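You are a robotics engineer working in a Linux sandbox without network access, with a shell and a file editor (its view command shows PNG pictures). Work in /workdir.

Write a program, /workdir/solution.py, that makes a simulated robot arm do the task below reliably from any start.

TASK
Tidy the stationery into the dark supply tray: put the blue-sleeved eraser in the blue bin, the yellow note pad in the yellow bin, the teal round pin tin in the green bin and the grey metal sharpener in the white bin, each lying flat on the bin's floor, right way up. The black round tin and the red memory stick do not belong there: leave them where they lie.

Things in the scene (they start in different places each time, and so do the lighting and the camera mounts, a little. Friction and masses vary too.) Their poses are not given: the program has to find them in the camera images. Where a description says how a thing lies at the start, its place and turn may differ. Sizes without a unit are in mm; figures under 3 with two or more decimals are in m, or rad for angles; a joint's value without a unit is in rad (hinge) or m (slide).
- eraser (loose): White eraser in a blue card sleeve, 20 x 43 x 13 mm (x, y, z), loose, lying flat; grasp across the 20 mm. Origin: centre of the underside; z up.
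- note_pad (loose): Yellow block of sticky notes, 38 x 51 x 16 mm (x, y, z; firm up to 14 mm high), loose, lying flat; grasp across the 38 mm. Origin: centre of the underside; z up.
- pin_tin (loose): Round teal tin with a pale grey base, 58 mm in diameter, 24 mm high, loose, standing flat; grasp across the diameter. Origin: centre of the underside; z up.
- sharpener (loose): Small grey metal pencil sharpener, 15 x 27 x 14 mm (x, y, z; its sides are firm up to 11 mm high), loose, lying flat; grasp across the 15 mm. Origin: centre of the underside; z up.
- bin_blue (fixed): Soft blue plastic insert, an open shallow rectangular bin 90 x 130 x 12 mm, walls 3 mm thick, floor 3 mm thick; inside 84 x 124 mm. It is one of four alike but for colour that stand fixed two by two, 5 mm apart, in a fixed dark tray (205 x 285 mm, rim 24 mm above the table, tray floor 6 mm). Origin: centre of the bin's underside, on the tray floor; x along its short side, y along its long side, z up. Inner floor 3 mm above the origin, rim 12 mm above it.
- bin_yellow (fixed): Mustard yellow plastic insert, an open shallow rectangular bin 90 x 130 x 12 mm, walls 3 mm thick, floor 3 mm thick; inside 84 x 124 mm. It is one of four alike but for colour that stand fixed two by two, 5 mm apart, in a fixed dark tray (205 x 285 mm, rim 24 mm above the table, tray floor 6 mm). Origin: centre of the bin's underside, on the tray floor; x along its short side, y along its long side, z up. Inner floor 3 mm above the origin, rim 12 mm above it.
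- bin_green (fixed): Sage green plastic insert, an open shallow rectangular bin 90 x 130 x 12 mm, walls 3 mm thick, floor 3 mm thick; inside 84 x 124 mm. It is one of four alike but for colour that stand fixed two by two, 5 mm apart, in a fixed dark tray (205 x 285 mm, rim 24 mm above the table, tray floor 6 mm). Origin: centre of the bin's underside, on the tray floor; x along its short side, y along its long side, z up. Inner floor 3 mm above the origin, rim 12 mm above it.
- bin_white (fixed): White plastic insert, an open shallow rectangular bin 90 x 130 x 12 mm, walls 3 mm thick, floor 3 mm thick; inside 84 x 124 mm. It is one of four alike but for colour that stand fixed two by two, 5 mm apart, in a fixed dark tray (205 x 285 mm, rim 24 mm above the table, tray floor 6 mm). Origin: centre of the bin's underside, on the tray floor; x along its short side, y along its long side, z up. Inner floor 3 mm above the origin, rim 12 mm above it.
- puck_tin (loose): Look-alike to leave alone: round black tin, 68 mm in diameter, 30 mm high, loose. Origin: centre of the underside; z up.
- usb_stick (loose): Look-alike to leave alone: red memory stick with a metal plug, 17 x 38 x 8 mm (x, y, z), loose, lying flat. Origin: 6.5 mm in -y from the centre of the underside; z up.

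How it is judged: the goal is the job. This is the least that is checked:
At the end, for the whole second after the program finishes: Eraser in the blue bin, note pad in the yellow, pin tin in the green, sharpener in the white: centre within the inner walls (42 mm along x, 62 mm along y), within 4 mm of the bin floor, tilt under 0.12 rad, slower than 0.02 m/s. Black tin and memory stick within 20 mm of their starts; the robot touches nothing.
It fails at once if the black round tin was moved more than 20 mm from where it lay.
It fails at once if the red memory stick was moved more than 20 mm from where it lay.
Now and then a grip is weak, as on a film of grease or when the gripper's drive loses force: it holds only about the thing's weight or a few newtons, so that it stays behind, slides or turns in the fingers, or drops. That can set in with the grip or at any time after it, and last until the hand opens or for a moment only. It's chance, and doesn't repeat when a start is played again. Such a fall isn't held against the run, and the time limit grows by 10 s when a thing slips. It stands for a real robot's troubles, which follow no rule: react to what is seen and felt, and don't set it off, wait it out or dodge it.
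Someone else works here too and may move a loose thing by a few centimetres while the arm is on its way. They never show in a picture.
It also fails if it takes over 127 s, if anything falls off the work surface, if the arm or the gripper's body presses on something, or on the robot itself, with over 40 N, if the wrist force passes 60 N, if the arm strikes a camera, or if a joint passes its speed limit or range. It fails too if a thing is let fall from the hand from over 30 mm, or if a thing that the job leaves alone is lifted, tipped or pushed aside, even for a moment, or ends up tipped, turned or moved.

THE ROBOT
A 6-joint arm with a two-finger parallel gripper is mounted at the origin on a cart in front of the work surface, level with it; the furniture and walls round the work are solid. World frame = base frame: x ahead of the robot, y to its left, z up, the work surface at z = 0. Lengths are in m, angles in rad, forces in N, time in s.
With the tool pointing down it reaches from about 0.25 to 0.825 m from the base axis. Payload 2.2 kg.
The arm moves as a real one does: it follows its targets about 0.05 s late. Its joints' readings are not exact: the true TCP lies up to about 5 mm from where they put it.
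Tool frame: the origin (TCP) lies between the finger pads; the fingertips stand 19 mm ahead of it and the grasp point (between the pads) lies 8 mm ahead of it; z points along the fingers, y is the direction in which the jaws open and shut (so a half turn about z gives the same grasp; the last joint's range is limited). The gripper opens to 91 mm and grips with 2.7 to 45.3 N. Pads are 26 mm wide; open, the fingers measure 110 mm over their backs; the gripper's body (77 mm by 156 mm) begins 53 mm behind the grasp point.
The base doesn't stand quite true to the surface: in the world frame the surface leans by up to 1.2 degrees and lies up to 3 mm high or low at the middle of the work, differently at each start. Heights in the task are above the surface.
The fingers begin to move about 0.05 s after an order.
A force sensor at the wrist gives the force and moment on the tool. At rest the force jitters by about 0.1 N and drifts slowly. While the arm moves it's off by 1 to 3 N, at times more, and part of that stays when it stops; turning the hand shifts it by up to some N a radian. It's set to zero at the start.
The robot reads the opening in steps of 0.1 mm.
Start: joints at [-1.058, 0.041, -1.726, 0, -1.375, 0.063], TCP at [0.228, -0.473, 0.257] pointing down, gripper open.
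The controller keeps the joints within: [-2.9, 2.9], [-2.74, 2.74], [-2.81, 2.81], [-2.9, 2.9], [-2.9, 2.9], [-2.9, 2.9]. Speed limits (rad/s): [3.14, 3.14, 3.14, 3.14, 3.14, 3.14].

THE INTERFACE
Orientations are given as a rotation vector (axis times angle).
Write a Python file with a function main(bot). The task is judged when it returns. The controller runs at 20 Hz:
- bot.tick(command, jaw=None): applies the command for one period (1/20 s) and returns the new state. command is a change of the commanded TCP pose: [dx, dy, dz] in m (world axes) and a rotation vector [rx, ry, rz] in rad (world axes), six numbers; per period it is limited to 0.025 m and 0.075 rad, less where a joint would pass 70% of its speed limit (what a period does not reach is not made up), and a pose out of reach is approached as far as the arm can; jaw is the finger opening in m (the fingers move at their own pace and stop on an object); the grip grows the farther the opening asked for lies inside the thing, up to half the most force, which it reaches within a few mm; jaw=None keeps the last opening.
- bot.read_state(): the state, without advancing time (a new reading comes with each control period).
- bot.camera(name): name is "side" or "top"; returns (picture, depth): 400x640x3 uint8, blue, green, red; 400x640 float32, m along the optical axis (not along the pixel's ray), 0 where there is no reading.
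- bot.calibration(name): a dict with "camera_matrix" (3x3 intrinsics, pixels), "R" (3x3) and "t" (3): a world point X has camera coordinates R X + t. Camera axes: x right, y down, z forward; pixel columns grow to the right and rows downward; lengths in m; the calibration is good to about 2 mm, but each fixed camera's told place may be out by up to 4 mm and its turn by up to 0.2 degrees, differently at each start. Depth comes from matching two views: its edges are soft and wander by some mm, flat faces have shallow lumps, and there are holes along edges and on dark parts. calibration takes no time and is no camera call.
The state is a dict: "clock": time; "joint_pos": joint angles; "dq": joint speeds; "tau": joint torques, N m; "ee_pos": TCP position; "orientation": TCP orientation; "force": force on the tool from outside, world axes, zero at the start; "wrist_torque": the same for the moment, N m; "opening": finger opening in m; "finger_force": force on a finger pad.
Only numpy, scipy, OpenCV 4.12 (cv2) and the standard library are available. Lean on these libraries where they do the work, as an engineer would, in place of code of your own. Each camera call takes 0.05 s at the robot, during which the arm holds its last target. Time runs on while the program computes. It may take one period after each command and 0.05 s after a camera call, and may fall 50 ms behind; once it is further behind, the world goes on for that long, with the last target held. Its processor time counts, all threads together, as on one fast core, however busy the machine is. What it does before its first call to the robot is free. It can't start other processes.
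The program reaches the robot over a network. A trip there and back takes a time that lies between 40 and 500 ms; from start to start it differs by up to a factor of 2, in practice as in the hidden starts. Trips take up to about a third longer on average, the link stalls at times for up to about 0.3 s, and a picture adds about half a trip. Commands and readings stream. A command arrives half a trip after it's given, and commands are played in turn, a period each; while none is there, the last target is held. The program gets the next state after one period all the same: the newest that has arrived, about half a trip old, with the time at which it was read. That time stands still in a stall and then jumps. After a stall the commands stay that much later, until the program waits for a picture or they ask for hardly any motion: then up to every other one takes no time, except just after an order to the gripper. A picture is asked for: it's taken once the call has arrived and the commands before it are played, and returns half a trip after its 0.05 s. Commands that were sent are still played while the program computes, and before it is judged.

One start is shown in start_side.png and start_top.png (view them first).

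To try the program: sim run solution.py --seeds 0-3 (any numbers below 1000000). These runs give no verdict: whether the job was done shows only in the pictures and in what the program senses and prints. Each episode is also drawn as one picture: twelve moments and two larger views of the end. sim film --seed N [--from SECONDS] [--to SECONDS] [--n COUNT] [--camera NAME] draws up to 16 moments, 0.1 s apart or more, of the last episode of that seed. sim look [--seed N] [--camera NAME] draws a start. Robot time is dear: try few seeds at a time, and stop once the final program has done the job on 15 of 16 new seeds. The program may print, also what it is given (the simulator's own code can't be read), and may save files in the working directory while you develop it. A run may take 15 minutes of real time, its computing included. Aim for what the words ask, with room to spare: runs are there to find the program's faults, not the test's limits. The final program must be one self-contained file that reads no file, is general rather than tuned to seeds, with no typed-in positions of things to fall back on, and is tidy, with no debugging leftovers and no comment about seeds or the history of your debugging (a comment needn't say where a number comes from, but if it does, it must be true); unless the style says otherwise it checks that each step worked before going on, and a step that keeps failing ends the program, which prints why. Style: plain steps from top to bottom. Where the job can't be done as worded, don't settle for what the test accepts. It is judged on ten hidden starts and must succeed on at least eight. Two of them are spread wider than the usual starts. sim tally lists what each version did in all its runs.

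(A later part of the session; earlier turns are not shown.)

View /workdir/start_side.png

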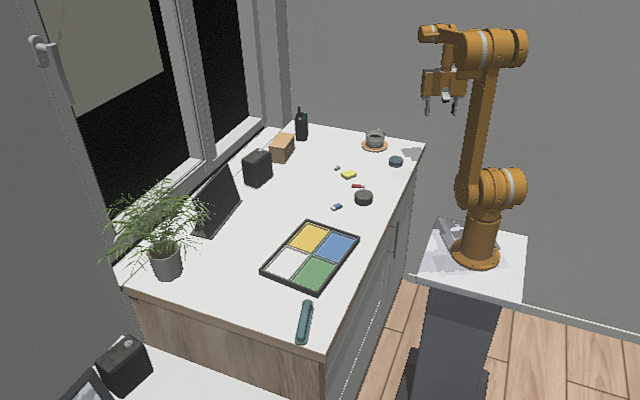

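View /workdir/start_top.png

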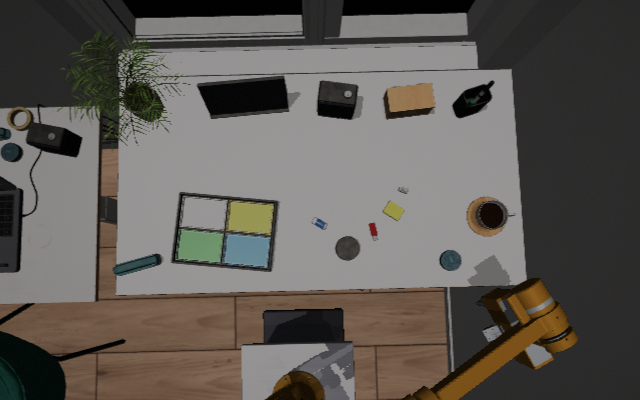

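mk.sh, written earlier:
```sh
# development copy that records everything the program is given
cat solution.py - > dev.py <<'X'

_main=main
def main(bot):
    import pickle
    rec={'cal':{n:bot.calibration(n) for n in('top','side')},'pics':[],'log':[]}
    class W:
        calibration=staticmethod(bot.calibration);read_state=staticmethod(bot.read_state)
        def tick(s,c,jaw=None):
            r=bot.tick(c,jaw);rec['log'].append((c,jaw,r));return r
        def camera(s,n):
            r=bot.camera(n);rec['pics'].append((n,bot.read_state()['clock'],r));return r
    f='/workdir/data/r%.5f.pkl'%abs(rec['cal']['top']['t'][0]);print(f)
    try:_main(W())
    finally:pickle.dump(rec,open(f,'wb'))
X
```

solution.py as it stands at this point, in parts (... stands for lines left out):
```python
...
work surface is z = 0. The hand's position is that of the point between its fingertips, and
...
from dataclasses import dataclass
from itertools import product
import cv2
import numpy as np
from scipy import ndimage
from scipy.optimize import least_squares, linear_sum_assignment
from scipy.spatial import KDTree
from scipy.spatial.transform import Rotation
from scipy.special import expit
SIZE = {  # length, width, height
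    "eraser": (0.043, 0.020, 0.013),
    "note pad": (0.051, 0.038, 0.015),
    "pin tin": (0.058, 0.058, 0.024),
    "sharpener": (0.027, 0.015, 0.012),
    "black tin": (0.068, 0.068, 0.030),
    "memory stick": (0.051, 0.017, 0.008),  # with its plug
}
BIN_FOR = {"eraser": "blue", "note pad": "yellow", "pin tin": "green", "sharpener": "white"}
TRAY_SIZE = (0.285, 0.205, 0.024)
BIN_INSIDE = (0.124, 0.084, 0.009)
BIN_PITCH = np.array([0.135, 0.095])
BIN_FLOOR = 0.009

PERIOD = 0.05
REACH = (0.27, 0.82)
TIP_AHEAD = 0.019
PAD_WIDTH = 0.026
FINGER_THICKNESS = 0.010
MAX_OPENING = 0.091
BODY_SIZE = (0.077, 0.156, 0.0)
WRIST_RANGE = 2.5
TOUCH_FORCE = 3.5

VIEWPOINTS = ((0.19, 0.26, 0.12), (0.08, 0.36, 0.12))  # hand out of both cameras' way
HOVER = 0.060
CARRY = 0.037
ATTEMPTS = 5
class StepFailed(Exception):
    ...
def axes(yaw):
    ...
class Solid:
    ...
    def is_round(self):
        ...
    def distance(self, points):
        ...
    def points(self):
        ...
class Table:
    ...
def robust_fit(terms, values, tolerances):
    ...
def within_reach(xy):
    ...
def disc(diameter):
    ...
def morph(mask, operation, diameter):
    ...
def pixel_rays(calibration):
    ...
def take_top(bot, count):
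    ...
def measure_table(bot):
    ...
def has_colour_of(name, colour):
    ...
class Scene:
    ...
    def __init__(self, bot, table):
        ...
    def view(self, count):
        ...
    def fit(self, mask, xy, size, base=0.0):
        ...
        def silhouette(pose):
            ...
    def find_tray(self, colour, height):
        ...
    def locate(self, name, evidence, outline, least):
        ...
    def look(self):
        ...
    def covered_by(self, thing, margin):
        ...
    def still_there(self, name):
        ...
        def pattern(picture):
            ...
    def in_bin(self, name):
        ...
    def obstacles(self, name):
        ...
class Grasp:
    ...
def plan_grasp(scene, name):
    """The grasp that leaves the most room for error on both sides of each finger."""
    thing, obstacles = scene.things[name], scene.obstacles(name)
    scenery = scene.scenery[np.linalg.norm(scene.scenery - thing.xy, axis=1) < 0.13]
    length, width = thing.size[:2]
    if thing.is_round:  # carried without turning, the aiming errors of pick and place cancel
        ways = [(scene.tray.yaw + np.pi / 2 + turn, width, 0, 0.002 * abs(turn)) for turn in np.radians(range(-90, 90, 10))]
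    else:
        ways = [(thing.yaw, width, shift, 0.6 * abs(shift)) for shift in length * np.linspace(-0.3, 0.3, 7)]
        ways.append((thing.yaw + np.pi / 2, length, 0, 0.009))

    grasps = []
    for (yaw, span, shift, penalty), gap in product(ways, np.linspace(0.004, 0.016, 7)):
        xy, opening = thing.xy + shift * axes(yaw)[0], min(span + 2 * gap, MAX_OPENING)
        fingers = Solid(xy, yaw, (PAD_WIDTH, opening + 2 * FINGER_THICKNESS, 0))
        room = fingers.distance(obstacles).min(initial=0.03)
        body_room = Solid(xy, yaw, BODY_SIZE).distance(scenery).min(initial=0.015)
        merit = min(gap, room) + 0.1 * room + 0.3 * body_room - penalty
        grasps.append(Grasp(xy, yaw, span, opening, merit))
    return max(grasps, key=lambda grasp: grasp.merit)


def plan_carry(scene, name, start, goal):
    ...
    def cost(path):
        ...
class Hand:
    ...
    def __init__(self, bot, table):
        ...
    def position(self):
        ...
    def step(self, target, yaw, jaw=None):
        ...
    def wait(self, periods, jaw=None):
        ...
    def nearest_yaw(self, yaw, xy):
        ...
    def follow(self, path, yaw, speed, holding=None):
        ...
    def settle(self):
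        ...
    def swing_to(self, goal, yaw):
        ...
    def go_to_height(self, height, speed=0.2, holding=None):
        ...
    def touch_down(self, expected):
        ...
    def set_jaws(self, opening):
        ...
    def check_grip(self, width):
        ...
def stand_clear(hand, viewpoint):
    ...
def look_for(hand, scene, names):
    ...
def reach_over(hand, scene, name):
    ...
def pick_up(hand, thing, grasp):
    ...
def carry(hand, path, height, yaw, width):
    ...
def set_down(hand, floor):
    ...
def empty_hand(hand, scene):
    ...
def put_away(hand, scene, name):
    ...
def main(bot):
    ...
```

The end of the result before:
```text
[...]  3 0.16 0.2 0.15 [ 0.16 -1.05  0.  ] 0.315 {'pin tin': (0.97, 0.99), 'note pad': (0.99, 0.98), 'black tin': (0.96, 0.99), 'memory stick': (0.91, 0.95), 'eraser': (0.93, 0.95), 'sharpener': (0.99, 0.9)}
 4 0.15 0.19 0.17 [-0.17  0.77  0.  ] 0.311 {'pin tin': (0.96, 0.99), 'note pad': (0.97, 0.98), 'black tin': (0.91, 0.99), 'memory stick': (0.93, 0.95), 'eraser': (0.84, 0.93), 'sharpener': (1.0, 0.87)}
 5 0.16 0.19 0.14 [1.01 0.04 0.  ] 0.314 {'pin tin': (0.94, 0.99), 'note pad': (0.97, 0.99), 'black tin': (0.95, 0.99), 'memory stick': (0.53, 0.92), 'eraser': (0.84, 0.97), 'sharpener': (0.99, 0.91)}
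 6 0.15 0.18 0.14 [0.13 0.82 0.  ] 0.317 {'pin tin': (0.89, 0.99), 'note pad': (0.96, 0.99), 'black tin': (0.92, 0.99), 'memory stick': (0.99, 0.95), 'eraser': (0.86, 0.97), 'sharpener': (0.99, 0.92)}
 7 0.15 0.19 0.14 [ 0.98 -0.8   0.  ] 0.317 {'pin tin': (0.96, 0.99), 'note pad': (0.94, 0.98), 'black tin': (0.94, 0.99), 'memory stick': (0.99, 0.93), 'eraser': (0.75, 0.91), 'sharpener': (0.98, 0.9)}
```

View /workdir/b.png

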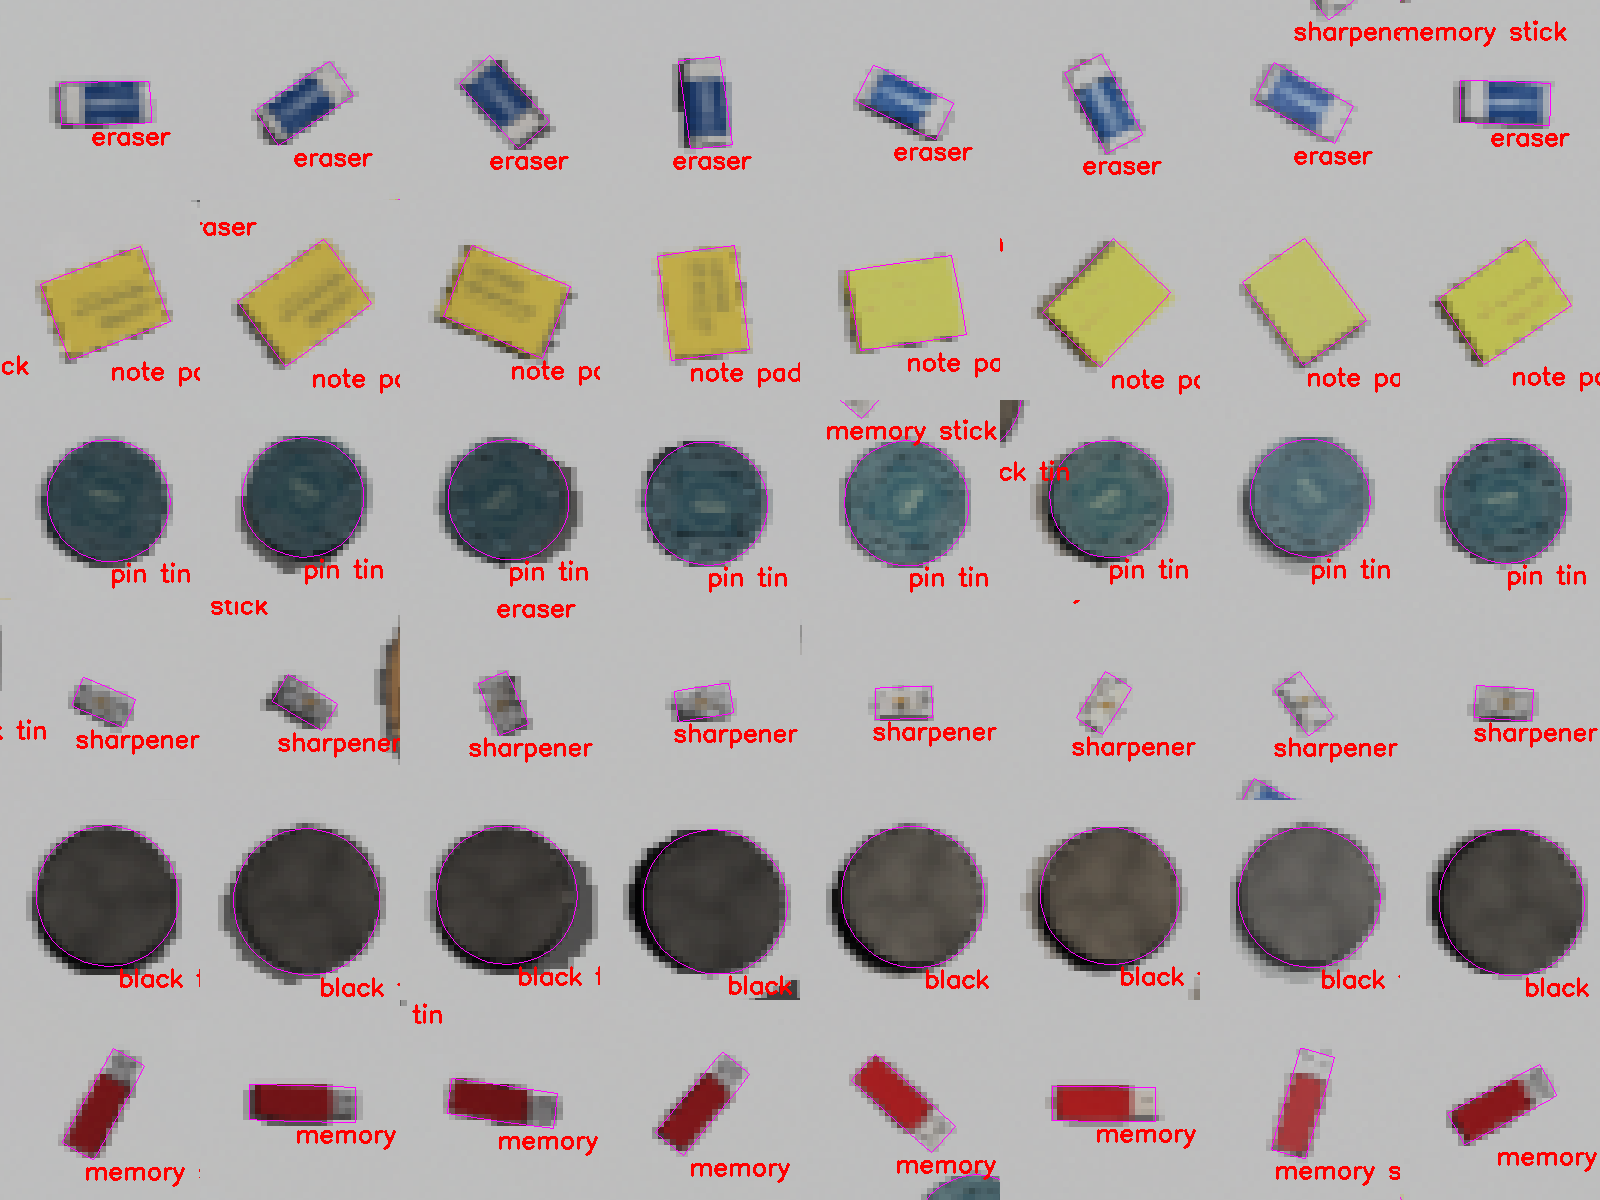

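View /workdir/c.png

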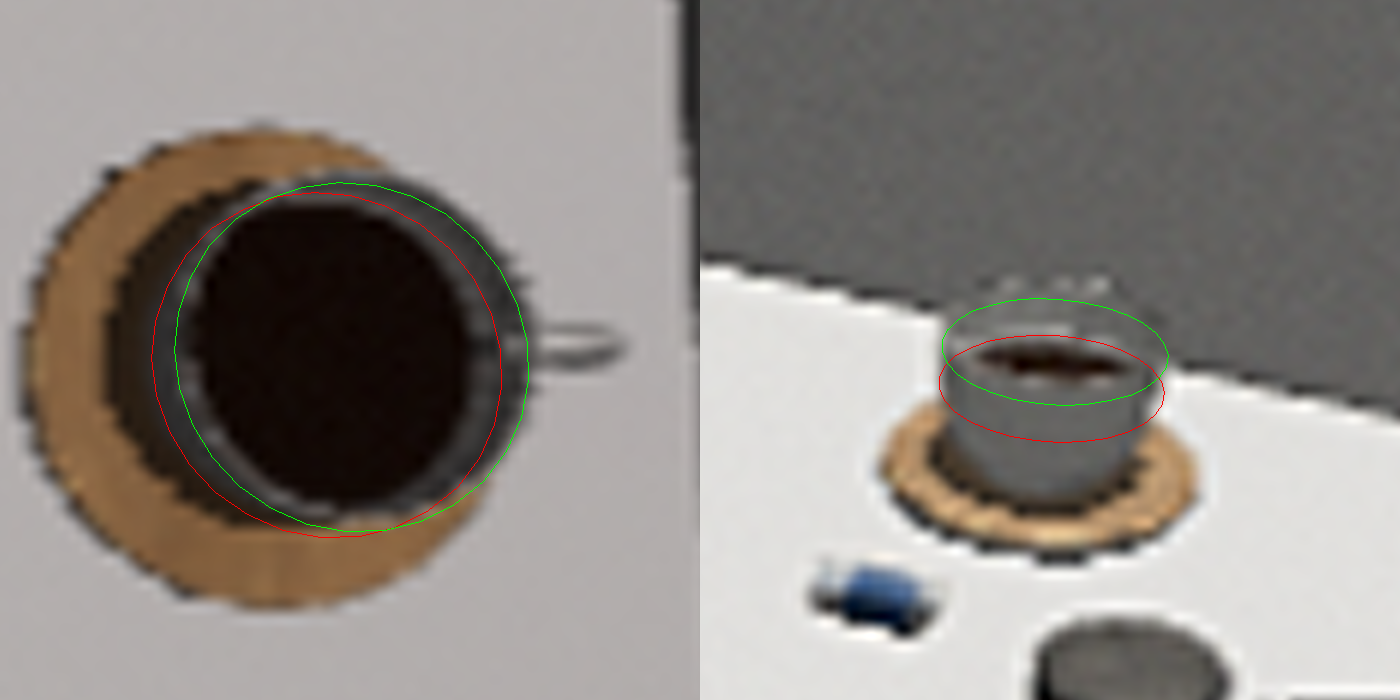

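```bash
cd /workdir; cat > ed.py <<'E'
def edit(*pairs):
    s=open('/workdir/solution.py').read()
    for a,b in pairs:
        assert s.count(a)==1,(s.count(a),a)
        s=s.replace(a,b)
    open('/workdir/solution.py','w').write(s)
E
python3 - <<'E'
from ed import edit
edit(("BODY_SIZE = (0.077, 0.156, 0.0)","BODY_SIZE = (0.130, 0.176, 0.0)  # the gripper's body, with room for its bracket and for rims that depth misses"),
("distance(scenery).min(initial=0.015)","distance(scenery).min(initial=0.03)"),
("axis=1) < 0.13]","axis=1) < 0.16]"),
("min(gap, room) + 0.1 * room + 0.3 * body_room - penalty","min(gap, room, body_room) + 0.1 * room - penalty"))
E
sh mk.sh; sim run dev.py --seeds 0-3
```

```text
seed 0: ran (66.23 s, 1.46 s of it while the program computed)
  peaks (forces smoothed over 0.04 s; joint_speed as a share of its limit): {'wrist_N': 16.9, 'joint_speed': 0.56}
  printed:
    /workdir/data/r0.02597.pkl
       grasp eraser Grasp(xy=array([ 0.52818747, -0.44256277]), yaw=np.float64(1.5967080365967532), width=0.02, opening=np.float64(0.052000000000000005), merit=np.float64(0.019)) 4.2333
       side eraser 0.96 [0 0]
       pick contact 2.5 now 2.5 open 18.8 f 23.3 11.3167
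       place contact 11.5 open 18.7 17.8167
       off eraser [ 1.1 -3.3] 90 (0.88, 0.98)
    eraser: in the blue bin
       grasp note pad Grasp(xy=array([ 0.44919018, -0.20932708]), yaw=np.float64(1.9359206058761782), width=0.038, opening=np.float64(0.07), merit=np.float64(0.019)) 20.1167
       side note pad 1.0 [0 0]
       pick contact 2.7 now 2.7 open 37.9 f 23.4 26.0667
       place contact 11.2 open 37.9 32.2667
       off note pad [-2.5 -2.4] 93 (0.77, 0.93)
    note pad: in the yellow bin
       grasp pin tin Grasp(xy=array([ 0.52303112, -0.27352834]), yaw=np.float64(2.8961600739492592), width=0.058, opening=np.float64(0.09), merit=np.float64(0.019)) 34.7667
       side pin tin 0.98 [0 0]
       pick contact 2.5 now 2.5 open 57.1 f 23.1 41.3667
       place contact 11.0 open 57.0 47.3667
       off pin tin [1.5 0.7] 48 (0.96, 0.99)
    pin tin: in the green bin
       grasp sharpener Grasp(xy=array([ 0.60535103, -0.2475691 ]), yaw=np.float64(1.1635610309970499), width=0.015, opening=np.float64(0.047), merit=np.float64(0.019)) 49.9167
       side sharpener 0.66 [0 0]
       pick contact 2.4 now 2.4 open 14.7 f 23.4 56.375
       place contact 11.3 open 14.7 61.575
       off sharpener [1.6 3.2] 90 (1.0, 0.94)
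    sharpener: in the white bin
    Done: all four things were seen in their bins.
seed 1: stopped at 91.45 s: the program stopped with an error, or used up its computing time (91.45 s, 1.94 s of it while the program computed)
  peaks (forces smoothed over 0.04 s; joint_speed as a share of its limit): {'wrist_N': 40.15, 'joint_speed': 0.46}
  printed:
    Traceback (most recent call last):
      File "/workdir/dev.py", line 619, in main
        finally:pickle.dump(rec,open(f,'wb'))
                ~~~~~~~~~~~^^^^^^^^^^^^^^^^^^
    OSError: [Errno 27] File too large
    /workdir/data/r0.03371.pkl
       grasp pin tin Grasp(xy=array([ 0.64216112, -0.02814505]), yaw=np.float64(3.3658169924262835), width=0.058, opening=np.float64(0.09), merit=np.float64(0.019)) 4.5583
       side pin tin 0.82 [0 1]
       pick contact 1.5 now 1.4 open 57.1 f 22.9 11.275
       place contact 9.5 open 57.3 16.025
       off pin tin [8.2 0.1] 3 (0.96, 0.99)
    pin tin: in the green bin
       grasp eraser Grasp(xy=array([ 0.53494378, -0.1593871 ]), yaw=np.float64(2.1350039725369383), width=0.02, opening=np.float64(0.052000000000000005), merit=np.float64(0.018728250605309082)) 18.525
       side eraser 1.0 [0 0]
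       pick contact 1.7 now 1.7 open 18.8 f 23.2 24.9917
    eraser: the jaws are 14 mm apart, not 20 mm
       at 25.3917 [ 0.53055235 -0.15901455  0.01579276]
       off eraser [-310.8   45.7] 19 (0.79, 0.97)
       grasp eraser Grasp(xy=array([ 0.53268038, -0.15961413]), yaw=np.float64(2.1263194056127634), width=0.02, opening=np.float64(0.052000000000000005), merit=np.float64(0.018521731824981277)) 28.1917
       side eraser 1.0 [0 0]
       pick contact 1.7 now 1.7 open 18.7 f 23.2 34.625
       place contact 17.8 open 18.6 38.375
       off eraser [ 7.6 -6. ] 91 (0.85, 0.97)
    eraser: in the blue bin
       grasp note pad Grasp(xy=array([ 0.47121475, -0.2128031 ]), yaw=np.float64(2.180515334132704), width=0.038, opening=np.float64(0.07), merit=np.float64(0.019)) 40.925
       side note pad 1.0 [0 0]
       pick contact 1.9 now 1.9 open 38.0 f 22.9 47.5417
       place contact 10.1 open 38.0 52.3417
       off note pad [ 7. -5.] 90 (0.94, 0.98)
    note pad: in the yellow bin
       grasp sharpener Grasp(xy=array([ 0.49772837, -0.44855908]), yaw=np.float64(1.00160837003066), width=0.015, opening=np.float64(0.023), merit=np.float64(-0.014362949748235557)) 54.7417
       side sharpener 0.75 [0 0]
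    sharpener: the fingers landed on top of something
       at 60.5917 [ 0.49950277 -0.45020083  0.01224359]
       off sharpener [-717.   66.] 139 (0.98, 0.95)
       grasp sharpener Grasp(xy=array([ 0.48444198, -0.44255091]), yaw=np.float64(1.0768733418253151), width=0.015, opening=np.float64(0.023), merit=np.float64(-0.011109289106094898)) 64.5917
       side sharpener 0.74 [0 0]
    sharpener: the fingers landed on top of something
       at 70.3167 [ 0.48605816 -0.44387694  0.01178899]
       off sharpener [-710.8   76.5] 147 (0.97, 0.94)
       grasp sharpener Grasp(xy=array([ 0.47180742, -0.43841234]), yaw=np.float64(1.2159321420198617), width=0.015, opening=np.float64(0.023), merit=np.float64(-0.00341274741487546)) 74.2667
       side sharpener 0.81 [0 0]
       pick contact 2.3 now 2.3 open 14.7 f 24.2 81.4417
       place contact 9.6 open 14.7 88.3917
       off sharpener [ 5.4 21.4] 99 (1.0, 0.92)
    sharpener: in the white bin
    Done: all four things were seen in their bins.
seed 2: stopped at 81.45 s: the program stopped with an error, or used up its computing time (81.45 s, 1.93 s of it while the program computed)
  peaks (forces smoothed over 0.04 s; joint_speed as a share of its limit): {'wrist_N': 25.99, 'joint_speed': 0.53}; upsets: ['eraser was moved 19 mm at 6.6 s']
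  printed:
    Traceback (most recent call last):
      File "/workdir/dev.py", line 619, in main
        finally:pickle.dump(rec,open(f,'wb'))
                ~~~~~~~~~~~^^^^^^^^^^^^^^^^^^
    OSError: [Errno 27] File too large
    /workdir/data/r0.02095.pkl
       grasp pin tin Grasp(xy=array([ 0.50723965, -0.26362802]), yaw=np.float64(2.936977699021062), width=0.058, opening=np.float64(0.09), merit=np.float64(0.019)) 4.375
       side pin tin 0.98 [0 0]
       pick contact -3.0 now -3.0 open 57.3 f 23.1 11.6083
       place contact 5.0 open 57.3 18.0083
       off pin tin [-0.4  1.9] 29 (0.9, 0.99)
    pin tin: in the green bin
       grasp sharpener Grasp(xy=array([ 0.45384149, -0.13403071]), yaw=np.float64(0.36059613412454083), width=0.015, opening=np.float64(0.047), merit=np.float64(0.019)) 20.5
       side sharpener 0.84 [1 0]
       pick contact -3.0 now -3.0 open 14.7 f 23.3 27.025
    sharpener: the jaws are 8 mm apart, not 15 mm
       at 27.375 [ 0.44973843 -0.13288638  0.01230047]
       off sharpener [-252.    95.3] 127 (0.94, 0.97)
       grasp sharpener Grasp(xy=array([ 0.45116969, -0.13122892]), yaw=np.float64(0.4367997954411203), width=0.015, opening=np.float64(0.047), merit=np.float64(0.019)) 29.9167
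       side sharpener 0.83 [0 0]
       pick contact -3.0 now -3.0 open 14.7 f 22.9 36.4333
       place contact 5.2 open 14.9 41.2333
       off sharpener [2.5 2.3] 97 (0.98, 0.96)
    sharpener: in the white bin
       grasp eraser Grasp(xy=array([ 0.54138819, -0.15217453]), yaw=np.float64(0.6695009871319996), width=0.02, opening=np.float64(0.052000000000000005), merit=np.float64(0.015093090642207648)) 44.025
       side eraser 1.0 [13 -9]
    eraser: may have been moved, looking again
       grasp eraser Grasp(xy=array([ 0.54138819, -0.15217453]), yaw=np.float64(0.6695009871319996), width=0.02, opening=np.float64(0.052000000000000005), merit=np.float64(0.015093090642207648)) 49.4
       pick contact -3.2 now -3.2 open 18.8 f 23.2 55.9167
       place contact 4.8 open 18.7 61.625
       off eraser [-0.3 -0. ] 85 (0.84, 0.97)
    eraser: in the blue bin
       grasp note pad Grasp(xy=array([ 0.52733839, -0.4416044 ]), yaw=np.float64(1.133611017918897), width=0.038, opening=np.float64(0.066), merit=np.float64(0.010271371400280602)) 64.3167
       side note pad 0.99 [0 0]
       pick contact -2.9 now -2.9 open 38.2 f 23.0 72.15
       place contact 5.4 open 38.1 78.3417
       off note pad [-2.2 15. ] 89 (0.91, 0.98)
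    note pad: in the yellow bin
    Done: all four things were seen in their bins.
seed 3: ran (70.98 s, 1.78 s of it while the program computed)
  peaks (forces smoothed over 0.04 s; joint_speed as a share of its limit): {'wrist_N': 27.17, 'joint_speed': 0.56}; upsets: ['eraser was moved 25 mm at 1.4 s']
  printed:
    /workdir/data/r0.02845.pkl
       grasp note pad Grasp(xy=array([ 0.51078762, -0.04110229]), yaw=np.float64(0.12754219671593311), width=0.038, opening=np.float64(0.07), merit=np.float64(0.019)) 4.5083
       side note pad 0.97 [0 0]
       pick contact 3.7 now 3.6 open 38.0 f 23.6 10.4917
       place contact 13.0 open 37.9 14.2417
       off note pad [-1.8  0.9] 90 (0.88, 0.96)
    note pad: in the yellow bin
       grasp pin tin Grasp(xy=array([ 0.37052372, -0.20215946]), yaw=np.float64(3.1834262361493293), width=0.058, opening=np.float64(0.09), merit=np.float64(0.019)) 17.1417
       side pin tin 0.87 [0 1]
       pick contact 3.3 now 3.8 open 57.0 f 22.6 23.6167
       place contact 13.4 open 57.0 28.7667
       off pin tin [-0.6  1.9] 127 (0.89, 0.98)
    pin tin: in the green bin
       grasp sharpener Grasp(xy=array([ 0.6586173 , -0.24548119]), yaw=np.float64(1.7068228705111879), width=0.015, opening=np.float64(0.047), merit=np.float64(0.019)) 31.375
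       side sharpener 0.67 [  7 -12]
    sharpener: may have been moved, looking again
       grasp sharpener Grasp(xy=array([ 0.65861838, -0.24546473]), yaw=np.float64(1.7057443559561454), width=0.015, opening=np.float64(0.047), merit=np.float64(0.019)) 37.9917
       pick contact 2.8 now 2.8 open 14.8 f 23.4 44.6583
       place contact 13.3 open 14.7 50.1667
       off sharpener [0.1 3.4] 88 (1.0, 0.93)
    sharpener: in the white bin
       grasp eraser Grasp(xy=array([ 0.51074991, -0.42672172]), yaw=np.float64(0.03767288150253038), width=0.02, opening=np.float64(0.048), merit=np.float64(0.016355580739197333)) 53.0083
       side eraser 0.99 [0 0]
       pick contact 2.3 now 2.2 open 18.8 f 23.1 60.375
       place contact 13.0 open 18.7 65.975
       off eraser [-0.8  5.4] 86 (0.87, 0.97)
    eraser: in the blue bin
    Done: all four things were seen in their bins.
seed 0 drawn, picture: /workdir/pics/film_13_0.png
seed 1 drawn, picture: /workdir/pics/film_13_1.png
seed 2 drawn, picture: /workdir/pics/film_13_2.png
seed 3 drawn, picture: /workdir/pics/film_13_3.png
4 run
```

View /workdir/pics/film_13_1.png

```bash
cd /workdir; ls -la data/r*; cat > fl.py <<'E'
import pickle,sys,numpy as np
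np.set_printoptions(suppress=True,linewidth=200)
r=pickle.load(open(sys.argv[1],'rb'));L=r['log']
if len(sys.argv)>2:
  for c,j,s in L:
    if float(sys.argv[2])<s['clock']<float(sys.argv[3]):print(s['clock'],(np.array(c[:3])*1e3).round(2),j,(s['ee_pos']*1e3).round(1),s['force'].round(1),round(s['opening']*1e3,1),round(s['finger_force'],1))
else:
  F=np.array([np.linalg.norm(s['force']) for _,_,s in L])
  print([(L[i][2]['clock'],float(F[i].round(1))) for i in range(10,len(F)-10) if F[i]>6 and F[i]==F[i-10:i+10].max()])
E
python3 fl.py data/r0.02845.pkl; python3 fl.py data/r0.02597.pkl;python3 fl.py data/r0.02845.pkl 19.5 24.5
```

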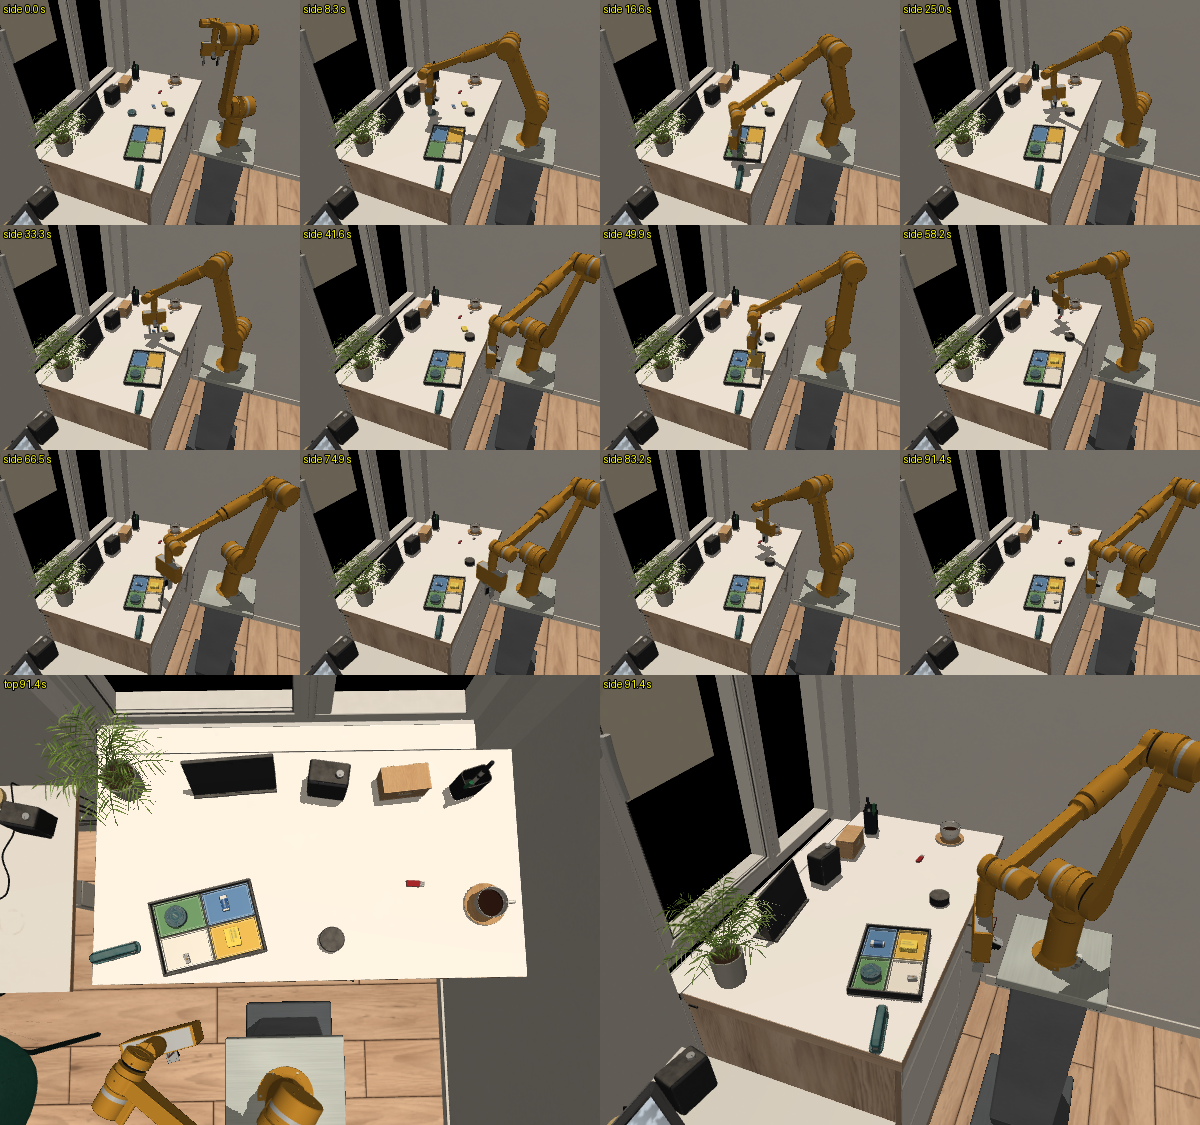

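```text
-rw-r--r-- 1 agent agent 67108864 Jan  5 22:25 data/r0.02095.pkl
-rw-r--r-- 1 agent agent 54495425 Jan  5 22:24 data/r0.02597.pkl
-rw-r--r-- 1 agent agent 61692034 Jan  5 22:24 data/r0.02845.pkl
-rw-r--r-- 1 agent agent 67108864 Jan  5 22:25 data/r0.03371.pkl
[(9.8917, 18.9), (14.4417, 16.4), (22.925, 27.2), (29.4667, 26.6), (44.1583, 10.7), (50.3583, 18.4), (59.975, 20.3), (66.175, 22.0)]
[(10.7667, 12.0), (17.8167, 15.2), (19.2667, 6.2), (19.8667, 7.2), (21.5417, 6.3), (25.4167, 16.2), (32.2667, 13.3), (34.5667, 7.2), (36.35, 7.5), (37.9, 6.3), (40.7667, 12.6), (42.5667, 6.2), (44.3667, 6.6), (47.1667, 12.4), (49.5167, 6.4), (51.1, 6.1), (51.95, 8.3), (52.45, 10.6), (53.05, 10.2), (53.875, 10.1), (55.925, 14.5), (57.675, 11.3), (58.525, 9.7), (61.475, 14.3), (63.025, 6.0), (63.525, 6.2)]
19.5333 [ -1.7  -17.1   -1.82] None [383.9 -71.3  80.7] [ 2.  -0.3 -0.7] 90.0 0.0
19.5917 [ -2.21 -15.77  -1.69] None [383.1 -93.   78.3] [-0.3 -0.1  0.7] 90.0 0.0
19.6333 [ -2.56 -14.33  -1.54] None [ 381.9 -107.5   76.8] [ 0.5 -0.1  0.6] 90.0 0.0
19.6833 [ -2.72 -12.8   -1.39] None [ 379.9 -123.8   75. ] [-0.2  1.1  0.6] 90.0 0.0
19.7417 [ -2.74 -11.2   -1.22] None [ 377.1 -141.1   73.1] [-0.3 -0.5  0.7] 90.0 0.0
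19.7833 [-2.66 -9.53 -1.05] None [ 374.8 -152.3   71.8] [ 0.1 -3.7  0.7] 90.0 0.0
19.8333 [-2.28 -7.86 -0.87] None [ 372.  -164.2   70.5] [ 1.3 -2.9 -0.2] 90.0 0.0
19.8917 [-1.99 -6.11 -0.68] None [ 368.8 -176.2   69.1] [-1.4 -0.6  0.2] 90.0 0.0
19.9333 [-1.43 -4.39 -0.49] None [ 366.7 -183.4   68.3] [-3.3 -1.3  0.5] 90.0 0.0
19.9833 [-0.86 -2.65 -0.3 ] None [ 364.5 -190.4   67.5] [-2.  -0.5  0.9] 90.0 0.0
20.0417 [-0.29 -0.88 -0.1 ] None [ 362.7 -196.5   66.9] [-2.3 -0.4 -0.6] 90.0 0.0
20.0833 [0. 0. 0.] None [ 362.6 -199.5   66.9] [-1.3 -0.  -1.2] 90.0 0.0
20.1417 [0. 0. 0.] None [ 363.6 -201.8   67.6] [-1.7 -0.9 -1.2] 90.0 0.0
20.1833 [0. 0. 0.] None [ 364.6 -202.3   68.3] [-0.9 -0.7 -0.9] 90.0 0.0
20.2417 [0. 0. 0.] None [ 365.7 -202.6   69. ] [-1.4 -0.3 -0.5] 90.0 0.0
20.5167 [ 0.02  0.   -0.91] None [ 367.9 -203.2   70.3] [-1.4  0.  -0.5] 90.0 0.0
20.5667 [ 0.05  0.01 -2.6 ] None [ 368.1 -203.3   70.4] [-1.   0.1 -0.6] 90.0 0.0
20.625 [ 0.07  0.01 -3.89] None [ 368.4 -203.4   70.4] [-1.5  0.1 -0.9] 90.0 0.0
20.6667 [ 0.09  0.01 -4.59] None [ 369.3 -203.7   69.9] [-1.5 -0.5 -0.1] 90.0 0.0
20.725 [ 0.09  0.01 -4.59] None [ 370.8 -204.1   67.5] [-2.9  0.4 -0.2] 90.0 0.0
20.775 [ 0.07  0.01 -3.89] None [ 372.2 -204.5   64.2] [-2.  -0.7 -0.8] 90.0 0.0
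20.8167 [ 0.05  0.01 -2.6 ] None [ 373.3 -204.9   60.9] [-1.2 -0.6 -0.6] 90.0 0.0
20.8667 [ 0.02  0.   -0.91] None [ 374.  -205.    56.7] [-0.3  0.2  0.4] 90.0 0.0
20.9167 [0. 0. 0.] None [ 373.4 -204.6   52.4] [-0.4  0.2  0.6] 90.0 0.0
20.9667 [0. 0. 0.] None [ 372.2 -204.    49.2] [-0.7  0.5 -1.1] 90.0 0.0
21.0167 [0. 0. 0.] None [ 371.3 -203.5   47.7] [-1.5  0.6 -1.5] 90.0 0.0
21.0667 [0. 0. 0.] None [ 370.8 -203.2   47.4] [-1.3 -0.  -0.8] 90.0 0.0
21.1167 [0. 0. 0.] None [ 370.6 -203.1   47.2] [-1.1  0.1 -0.3] 90.0 0.0
21.1667 [ 0.03  0.   -1.5 ] None [ 370.4 -203.    47. ] [-0.9 -0.  -0.2] 90.0 0.0
21.2167 [ 0.03  0.   -1.5 ] None [ 370.1 -202.9   46.8] [-1.   0.2 -0.3] 90.0 0.0
21.2667 [ 0.03  0.   -1.5 ] None [ 370.2 -202.9   46.6] [-1.1  0.4 -0.4] 90.0 0.0
21.325 [ 0.03  0.   -1.5 ] None [ 370.5 -203.    45.8] [-1.   0.4 -0.5] 90.0 0.0
21.3667 [ 0.03  0.   -1.5 ] None [ 370.5 -203.    44.8] [-1.1  0.1 -0.2] 90.0 0.0
21.425 [ 0.03  0.   -1.5 ] None [ 370.3 -202.9   42.8] [-1.3  0.4 -0.1] 90.0 0.0
21.4667 [ 0.03  0.   -1.5 ] None [ 370.2 -202.9   41.4] [-0.9  0.7  0. ] 90.0 0.0
21.5167 [ 0.03  0.   -1.5 ] None [ 370.  -202.8   39.6] [-0.7  0.7 -0.2] 90.0 0.0
21.575 [ 0.03  0.   -1.5 ] None [ 369.9 -202.8   37.7] [-1.5  0.2 -0.1] 90.0 0.0
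21.6167 [ 0.03  0.   -1.5 ] None [ 369.9 -202.7   36.3] [-1.3 -0.2 -0.5] 90.0 0.0
21.6667 [ 0.03  0.   -1.5 ] None [ 369.9 -202.7   34.8] [-1.3  0.1  0.1] 90.0 0.0
21.7167 [ 0.03  0.   -1.5 ] None [ 369.9 -202.7   33.2] [-0.8 -0.1  0.9] 90.0 0.0
21.7667 [ 0.03  0.   -1.5 ] None [ 369.9 -202.7   31.7] [-0.6  0.2  0.1] 90.0 0.0
21.8167 [ 0.03  0.   -1.5 ] None [ 369.9 -202.7   30.1] [-0.8 -0.2  0.3] 90.0 0.0
21.875 [ 0.03  0.   -1.5 ] None [ 370.  -202.6   28.3] [-0.3  0.3  0. ] 90.0 0.0
21.925 [ 0.03  0.   -1.5 ] None [ 370.  -202.5   26.8] [-1.2  0.5 -0.1] 90.0 0.0
21.975 [ 0.03  0.   -1.5 ] None [ 370.  -202.5   25.3] [-1.3  0.3 -0.5] 90.0 0.0
22.025 [ 0.03  0.   -1.5 ] None [ 370.  -202.5   23.8] [-1.   0.1 -0.9] 90.0 0.0
22.075 [ 0.03  0.   -1.5 ] None [ 370.1 -202.5   22.3] [-0.8  0.3 -0.8] 90.0 0.0
22.1167 [ 0.03  0.   -1.5 ] None [ 370.1 -202.5   21. ] [-1.1 -0.7 -0.7] 90.0 0.0
22.1667 [ 0.    0.   -0.05] None [ 370.1 -202.5   19.5] [-1.  -0.5 -1.1] 90.0 0.0
22.2167 [ 0.01  0.   -0.5 ] None [ 370.1 -202.5   18. ] [-1.2 -0.1 -0.7] 90.0 0.0
22.2667 [ 0.01  0.   -0.5 ] None [ 370.  -202.5   16.8] [-1.5  0.3 -0.3] 90.0 0.0
22.3167 [ 0.01  0.   -0.5 ] None [ 369.8 -202.4   16.3] [-1.2  0.4 -0.2] 90.0 0.0
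22.3667 [ 0.01  0.   -0.5 ] None [ 370.  -202.5   16.1] [-1.2  0.5 -0.1] 90.0 0.0
22.4167 [ 0.01  0.   -0.5 ] None [ 370.2 -202.6   15.8] [-1.1  0.1  0.1] 90.0 0.0
22.4667 [ 0.01  0.   -0.5 ] None [ 370.3 -202.6   15.4] [-1.4  0.3  0.3] 90.0 0.0
22.5167 [ 0.01  0.   -0.5 ] None [ 370.4 -202.7   15. ] [-1.1  0.   0. ] 90.0 0.0
22.5667 [ 0.01  0.   -0.5 ] None [ 370.4 -202.7   14.5] [-1.2  0.1  0.1] 90.0 0.0
22.6167 [ 0.01  0.   -0.5 ] None [ 370.5 -202.7   14.1] [-1. -0.  0.] 90.0 0.0
22.6667 [ 0.01  0.   -0.5 ] None [ 370.6 -202.8   13.6] [-1.  -0.1  0.3] 90.0 0.1
22.7167 [ 0.01  0.   -0.5 ] None [ 370.6 -202.8   13.5] [-3.7  1.1 14.4] 90.0 7.1
22.7667 [0. 0. 0.] None [ 370.6 -202.8   13.5] [-3.8  1.3 18.3] 90.1 9.3
22.825 [0. 0. 0.] None [ 370.6 -202.8   13.5] [-4.8  1.4 24.9] 90.1 12.5
22.8667 [-0.01 -0.    0.56] None [ 370.6 -202.8   13.5] [-5.   1.6 26.5] 90.1 13.4
22.925 [-0.03 -0.    1.35] None [ 370.6 -202.8   13.5] [-4.9  1.6 26.7] 90.1 13.5
22.9667 [-0.03 -0.    1.35] None [ 370.6 -202.8   13.5] [-4.9  1.5 26.7] 90.1 13.5
23.025 [-0.01 -0.    0.56] None [ 370.6 -202.8   13.5] [-5.   1.6 26.6] 90.1 13.5
23.0667 [0. 0. 0.] 0.046 [ 370.6 -202.8   13.5] [-3.7  1.4 17.1] 90.1 8.7
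23.1167 [0. 0. 0.] 0.046 [ 370.6 -202.8   13.6] [-2.   0.7  4.7] 90.0 2.5
23.1667 [0. 0. 0.] 0.046 [ 370.6 -202.7   13.6] [-2.1  2.6  5. ] 89.9 2.4
23.2167 [0. 0. 0.] 0.046 [ 370.6 -201.9   13.5] [-2.1  6.1  7. ] 86.9 3.5
23.275 [0. 0. 0.] 0.046 [ 370.8 -201.7   13.5] [-0.9  3.4  4.3] 81.5 2.2
23.3167 [0. 0. 0.] 0.046 [ 370.8 -201.7   13.5] [-0.8  3.4  4.3] 77.2 2.2
23.3667 [0. 0. 0.] None [ 370.8 -201.7   13.5] [-1.   3.2  4.1] 71.7 2.1
23.425 [0. 0. 0.] None [ 370.8 -201.7   13.5] [-0.9  3.1  3.6] 65.2 2.0
23.4667 [0. 0. 0.] None [ 370.8 -201.7   13.5] [-1.   3.   3.4] 60.6 1.8
23.5167 [0. 0. 0.] None [ 370.8 -201.8   13.5] [-1.1 -0.3 -0.8] 57.0 22.6
23.5667 [0. 0. 0.] None [ 370.9 -201.8   13.7] [-0.7  0.1 -0.9] 57.0 22.6
23.6167 [0. 0. 0.] None [ 370.7 -201.7   14. ] [-0.6  0.3 -0.8] 57.0 22.6
23.675 [-0.01 -0.    0.8 ] None [ 370.7 -201.7   14.3] [-0.9  0.2 -0.8] 57.0 22.6
23.725 [-0.04 -0.01  2.32] None [ 370.7 -201.8   14.5] [-0.8  0.2 -0.9] 57.0 22.6
23.775 [-0.07 -0.01  3.62] None [ 370.5 -201.9   15. ] [-0.8  0.1 -0.8] 57.0 22.6
23.8167 [-0.08 -0.01  4.56] None [ 370.2 -201.8   15.8] [-1.   0.7 -1. ] 57.0 22.6
23.8667 [-0.09 -0.01  5.05] None [ 369.6 -201.6   18. ] [-0.6  1.2 -1. ] 57.0 22.6
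23.9167 [-0.09 -0.01  5.05] None [ 368.8 -201.3   21.5] [-0.8  1.1 -0.6] 57.0 22.6
23.975 [-0.08 -0.01  4.56] None [ 367.9 -200.9   26.6] [-1.6 -0.  -0.8] 57.0 22.6
24.0167 [-0.07 -0.01  3.62] None [ 367.2 -200.6   30.5] [ 0.   0.9 -0.7] 57.0 22.6
24.0667 [-0.04 -0.01  2.32] None [ 366.3 -200.2   35.1] [-0.   0.9 -1.3] 57.0 22.6
24.125 [-0.01 -0.    0.8 ] None [ 365.7 -200.    39.9] [-1.5  1.  -0.9] 57.0 22.6
24.1667 [0.2  0.32 0.  ] None [ 366.2 -200.2   43.1] [-1.  -0.4 -0.7] 57.0 22.6
24.225 [0.61 0.95 0.01] None [ 367.5 -200.8   46.3] [-1.   0.1 -0.1] 57.0 22.6
24.2667 [1.01 1.57 0.02] None [ 368.2 -201.2   47.3] [-0.9  0.7 -0.5] 57.0 22.6
24.3167 [1.41 2.2  0.03] None [ 368.7 -201.4   47.7] [-0.8  0.2 -1. ] 57.0 22.6
24.3667 [1.8  2.82 0.04] None [ 369.2 -201.3   48. ] [-1.1 -0.3 -0.9] 57.0 22.6
24.4167 [2.17 3.43 0.05] None [ 370.3 -200.3   48.4] [-1.8 -0.  -0.8] 57.0 22.6
24.4667 [2.54 4.03 0.06] None [ 372.1 -198.3   48.8] [-2.  -0.4 -0.7] 57.0 22.6
```

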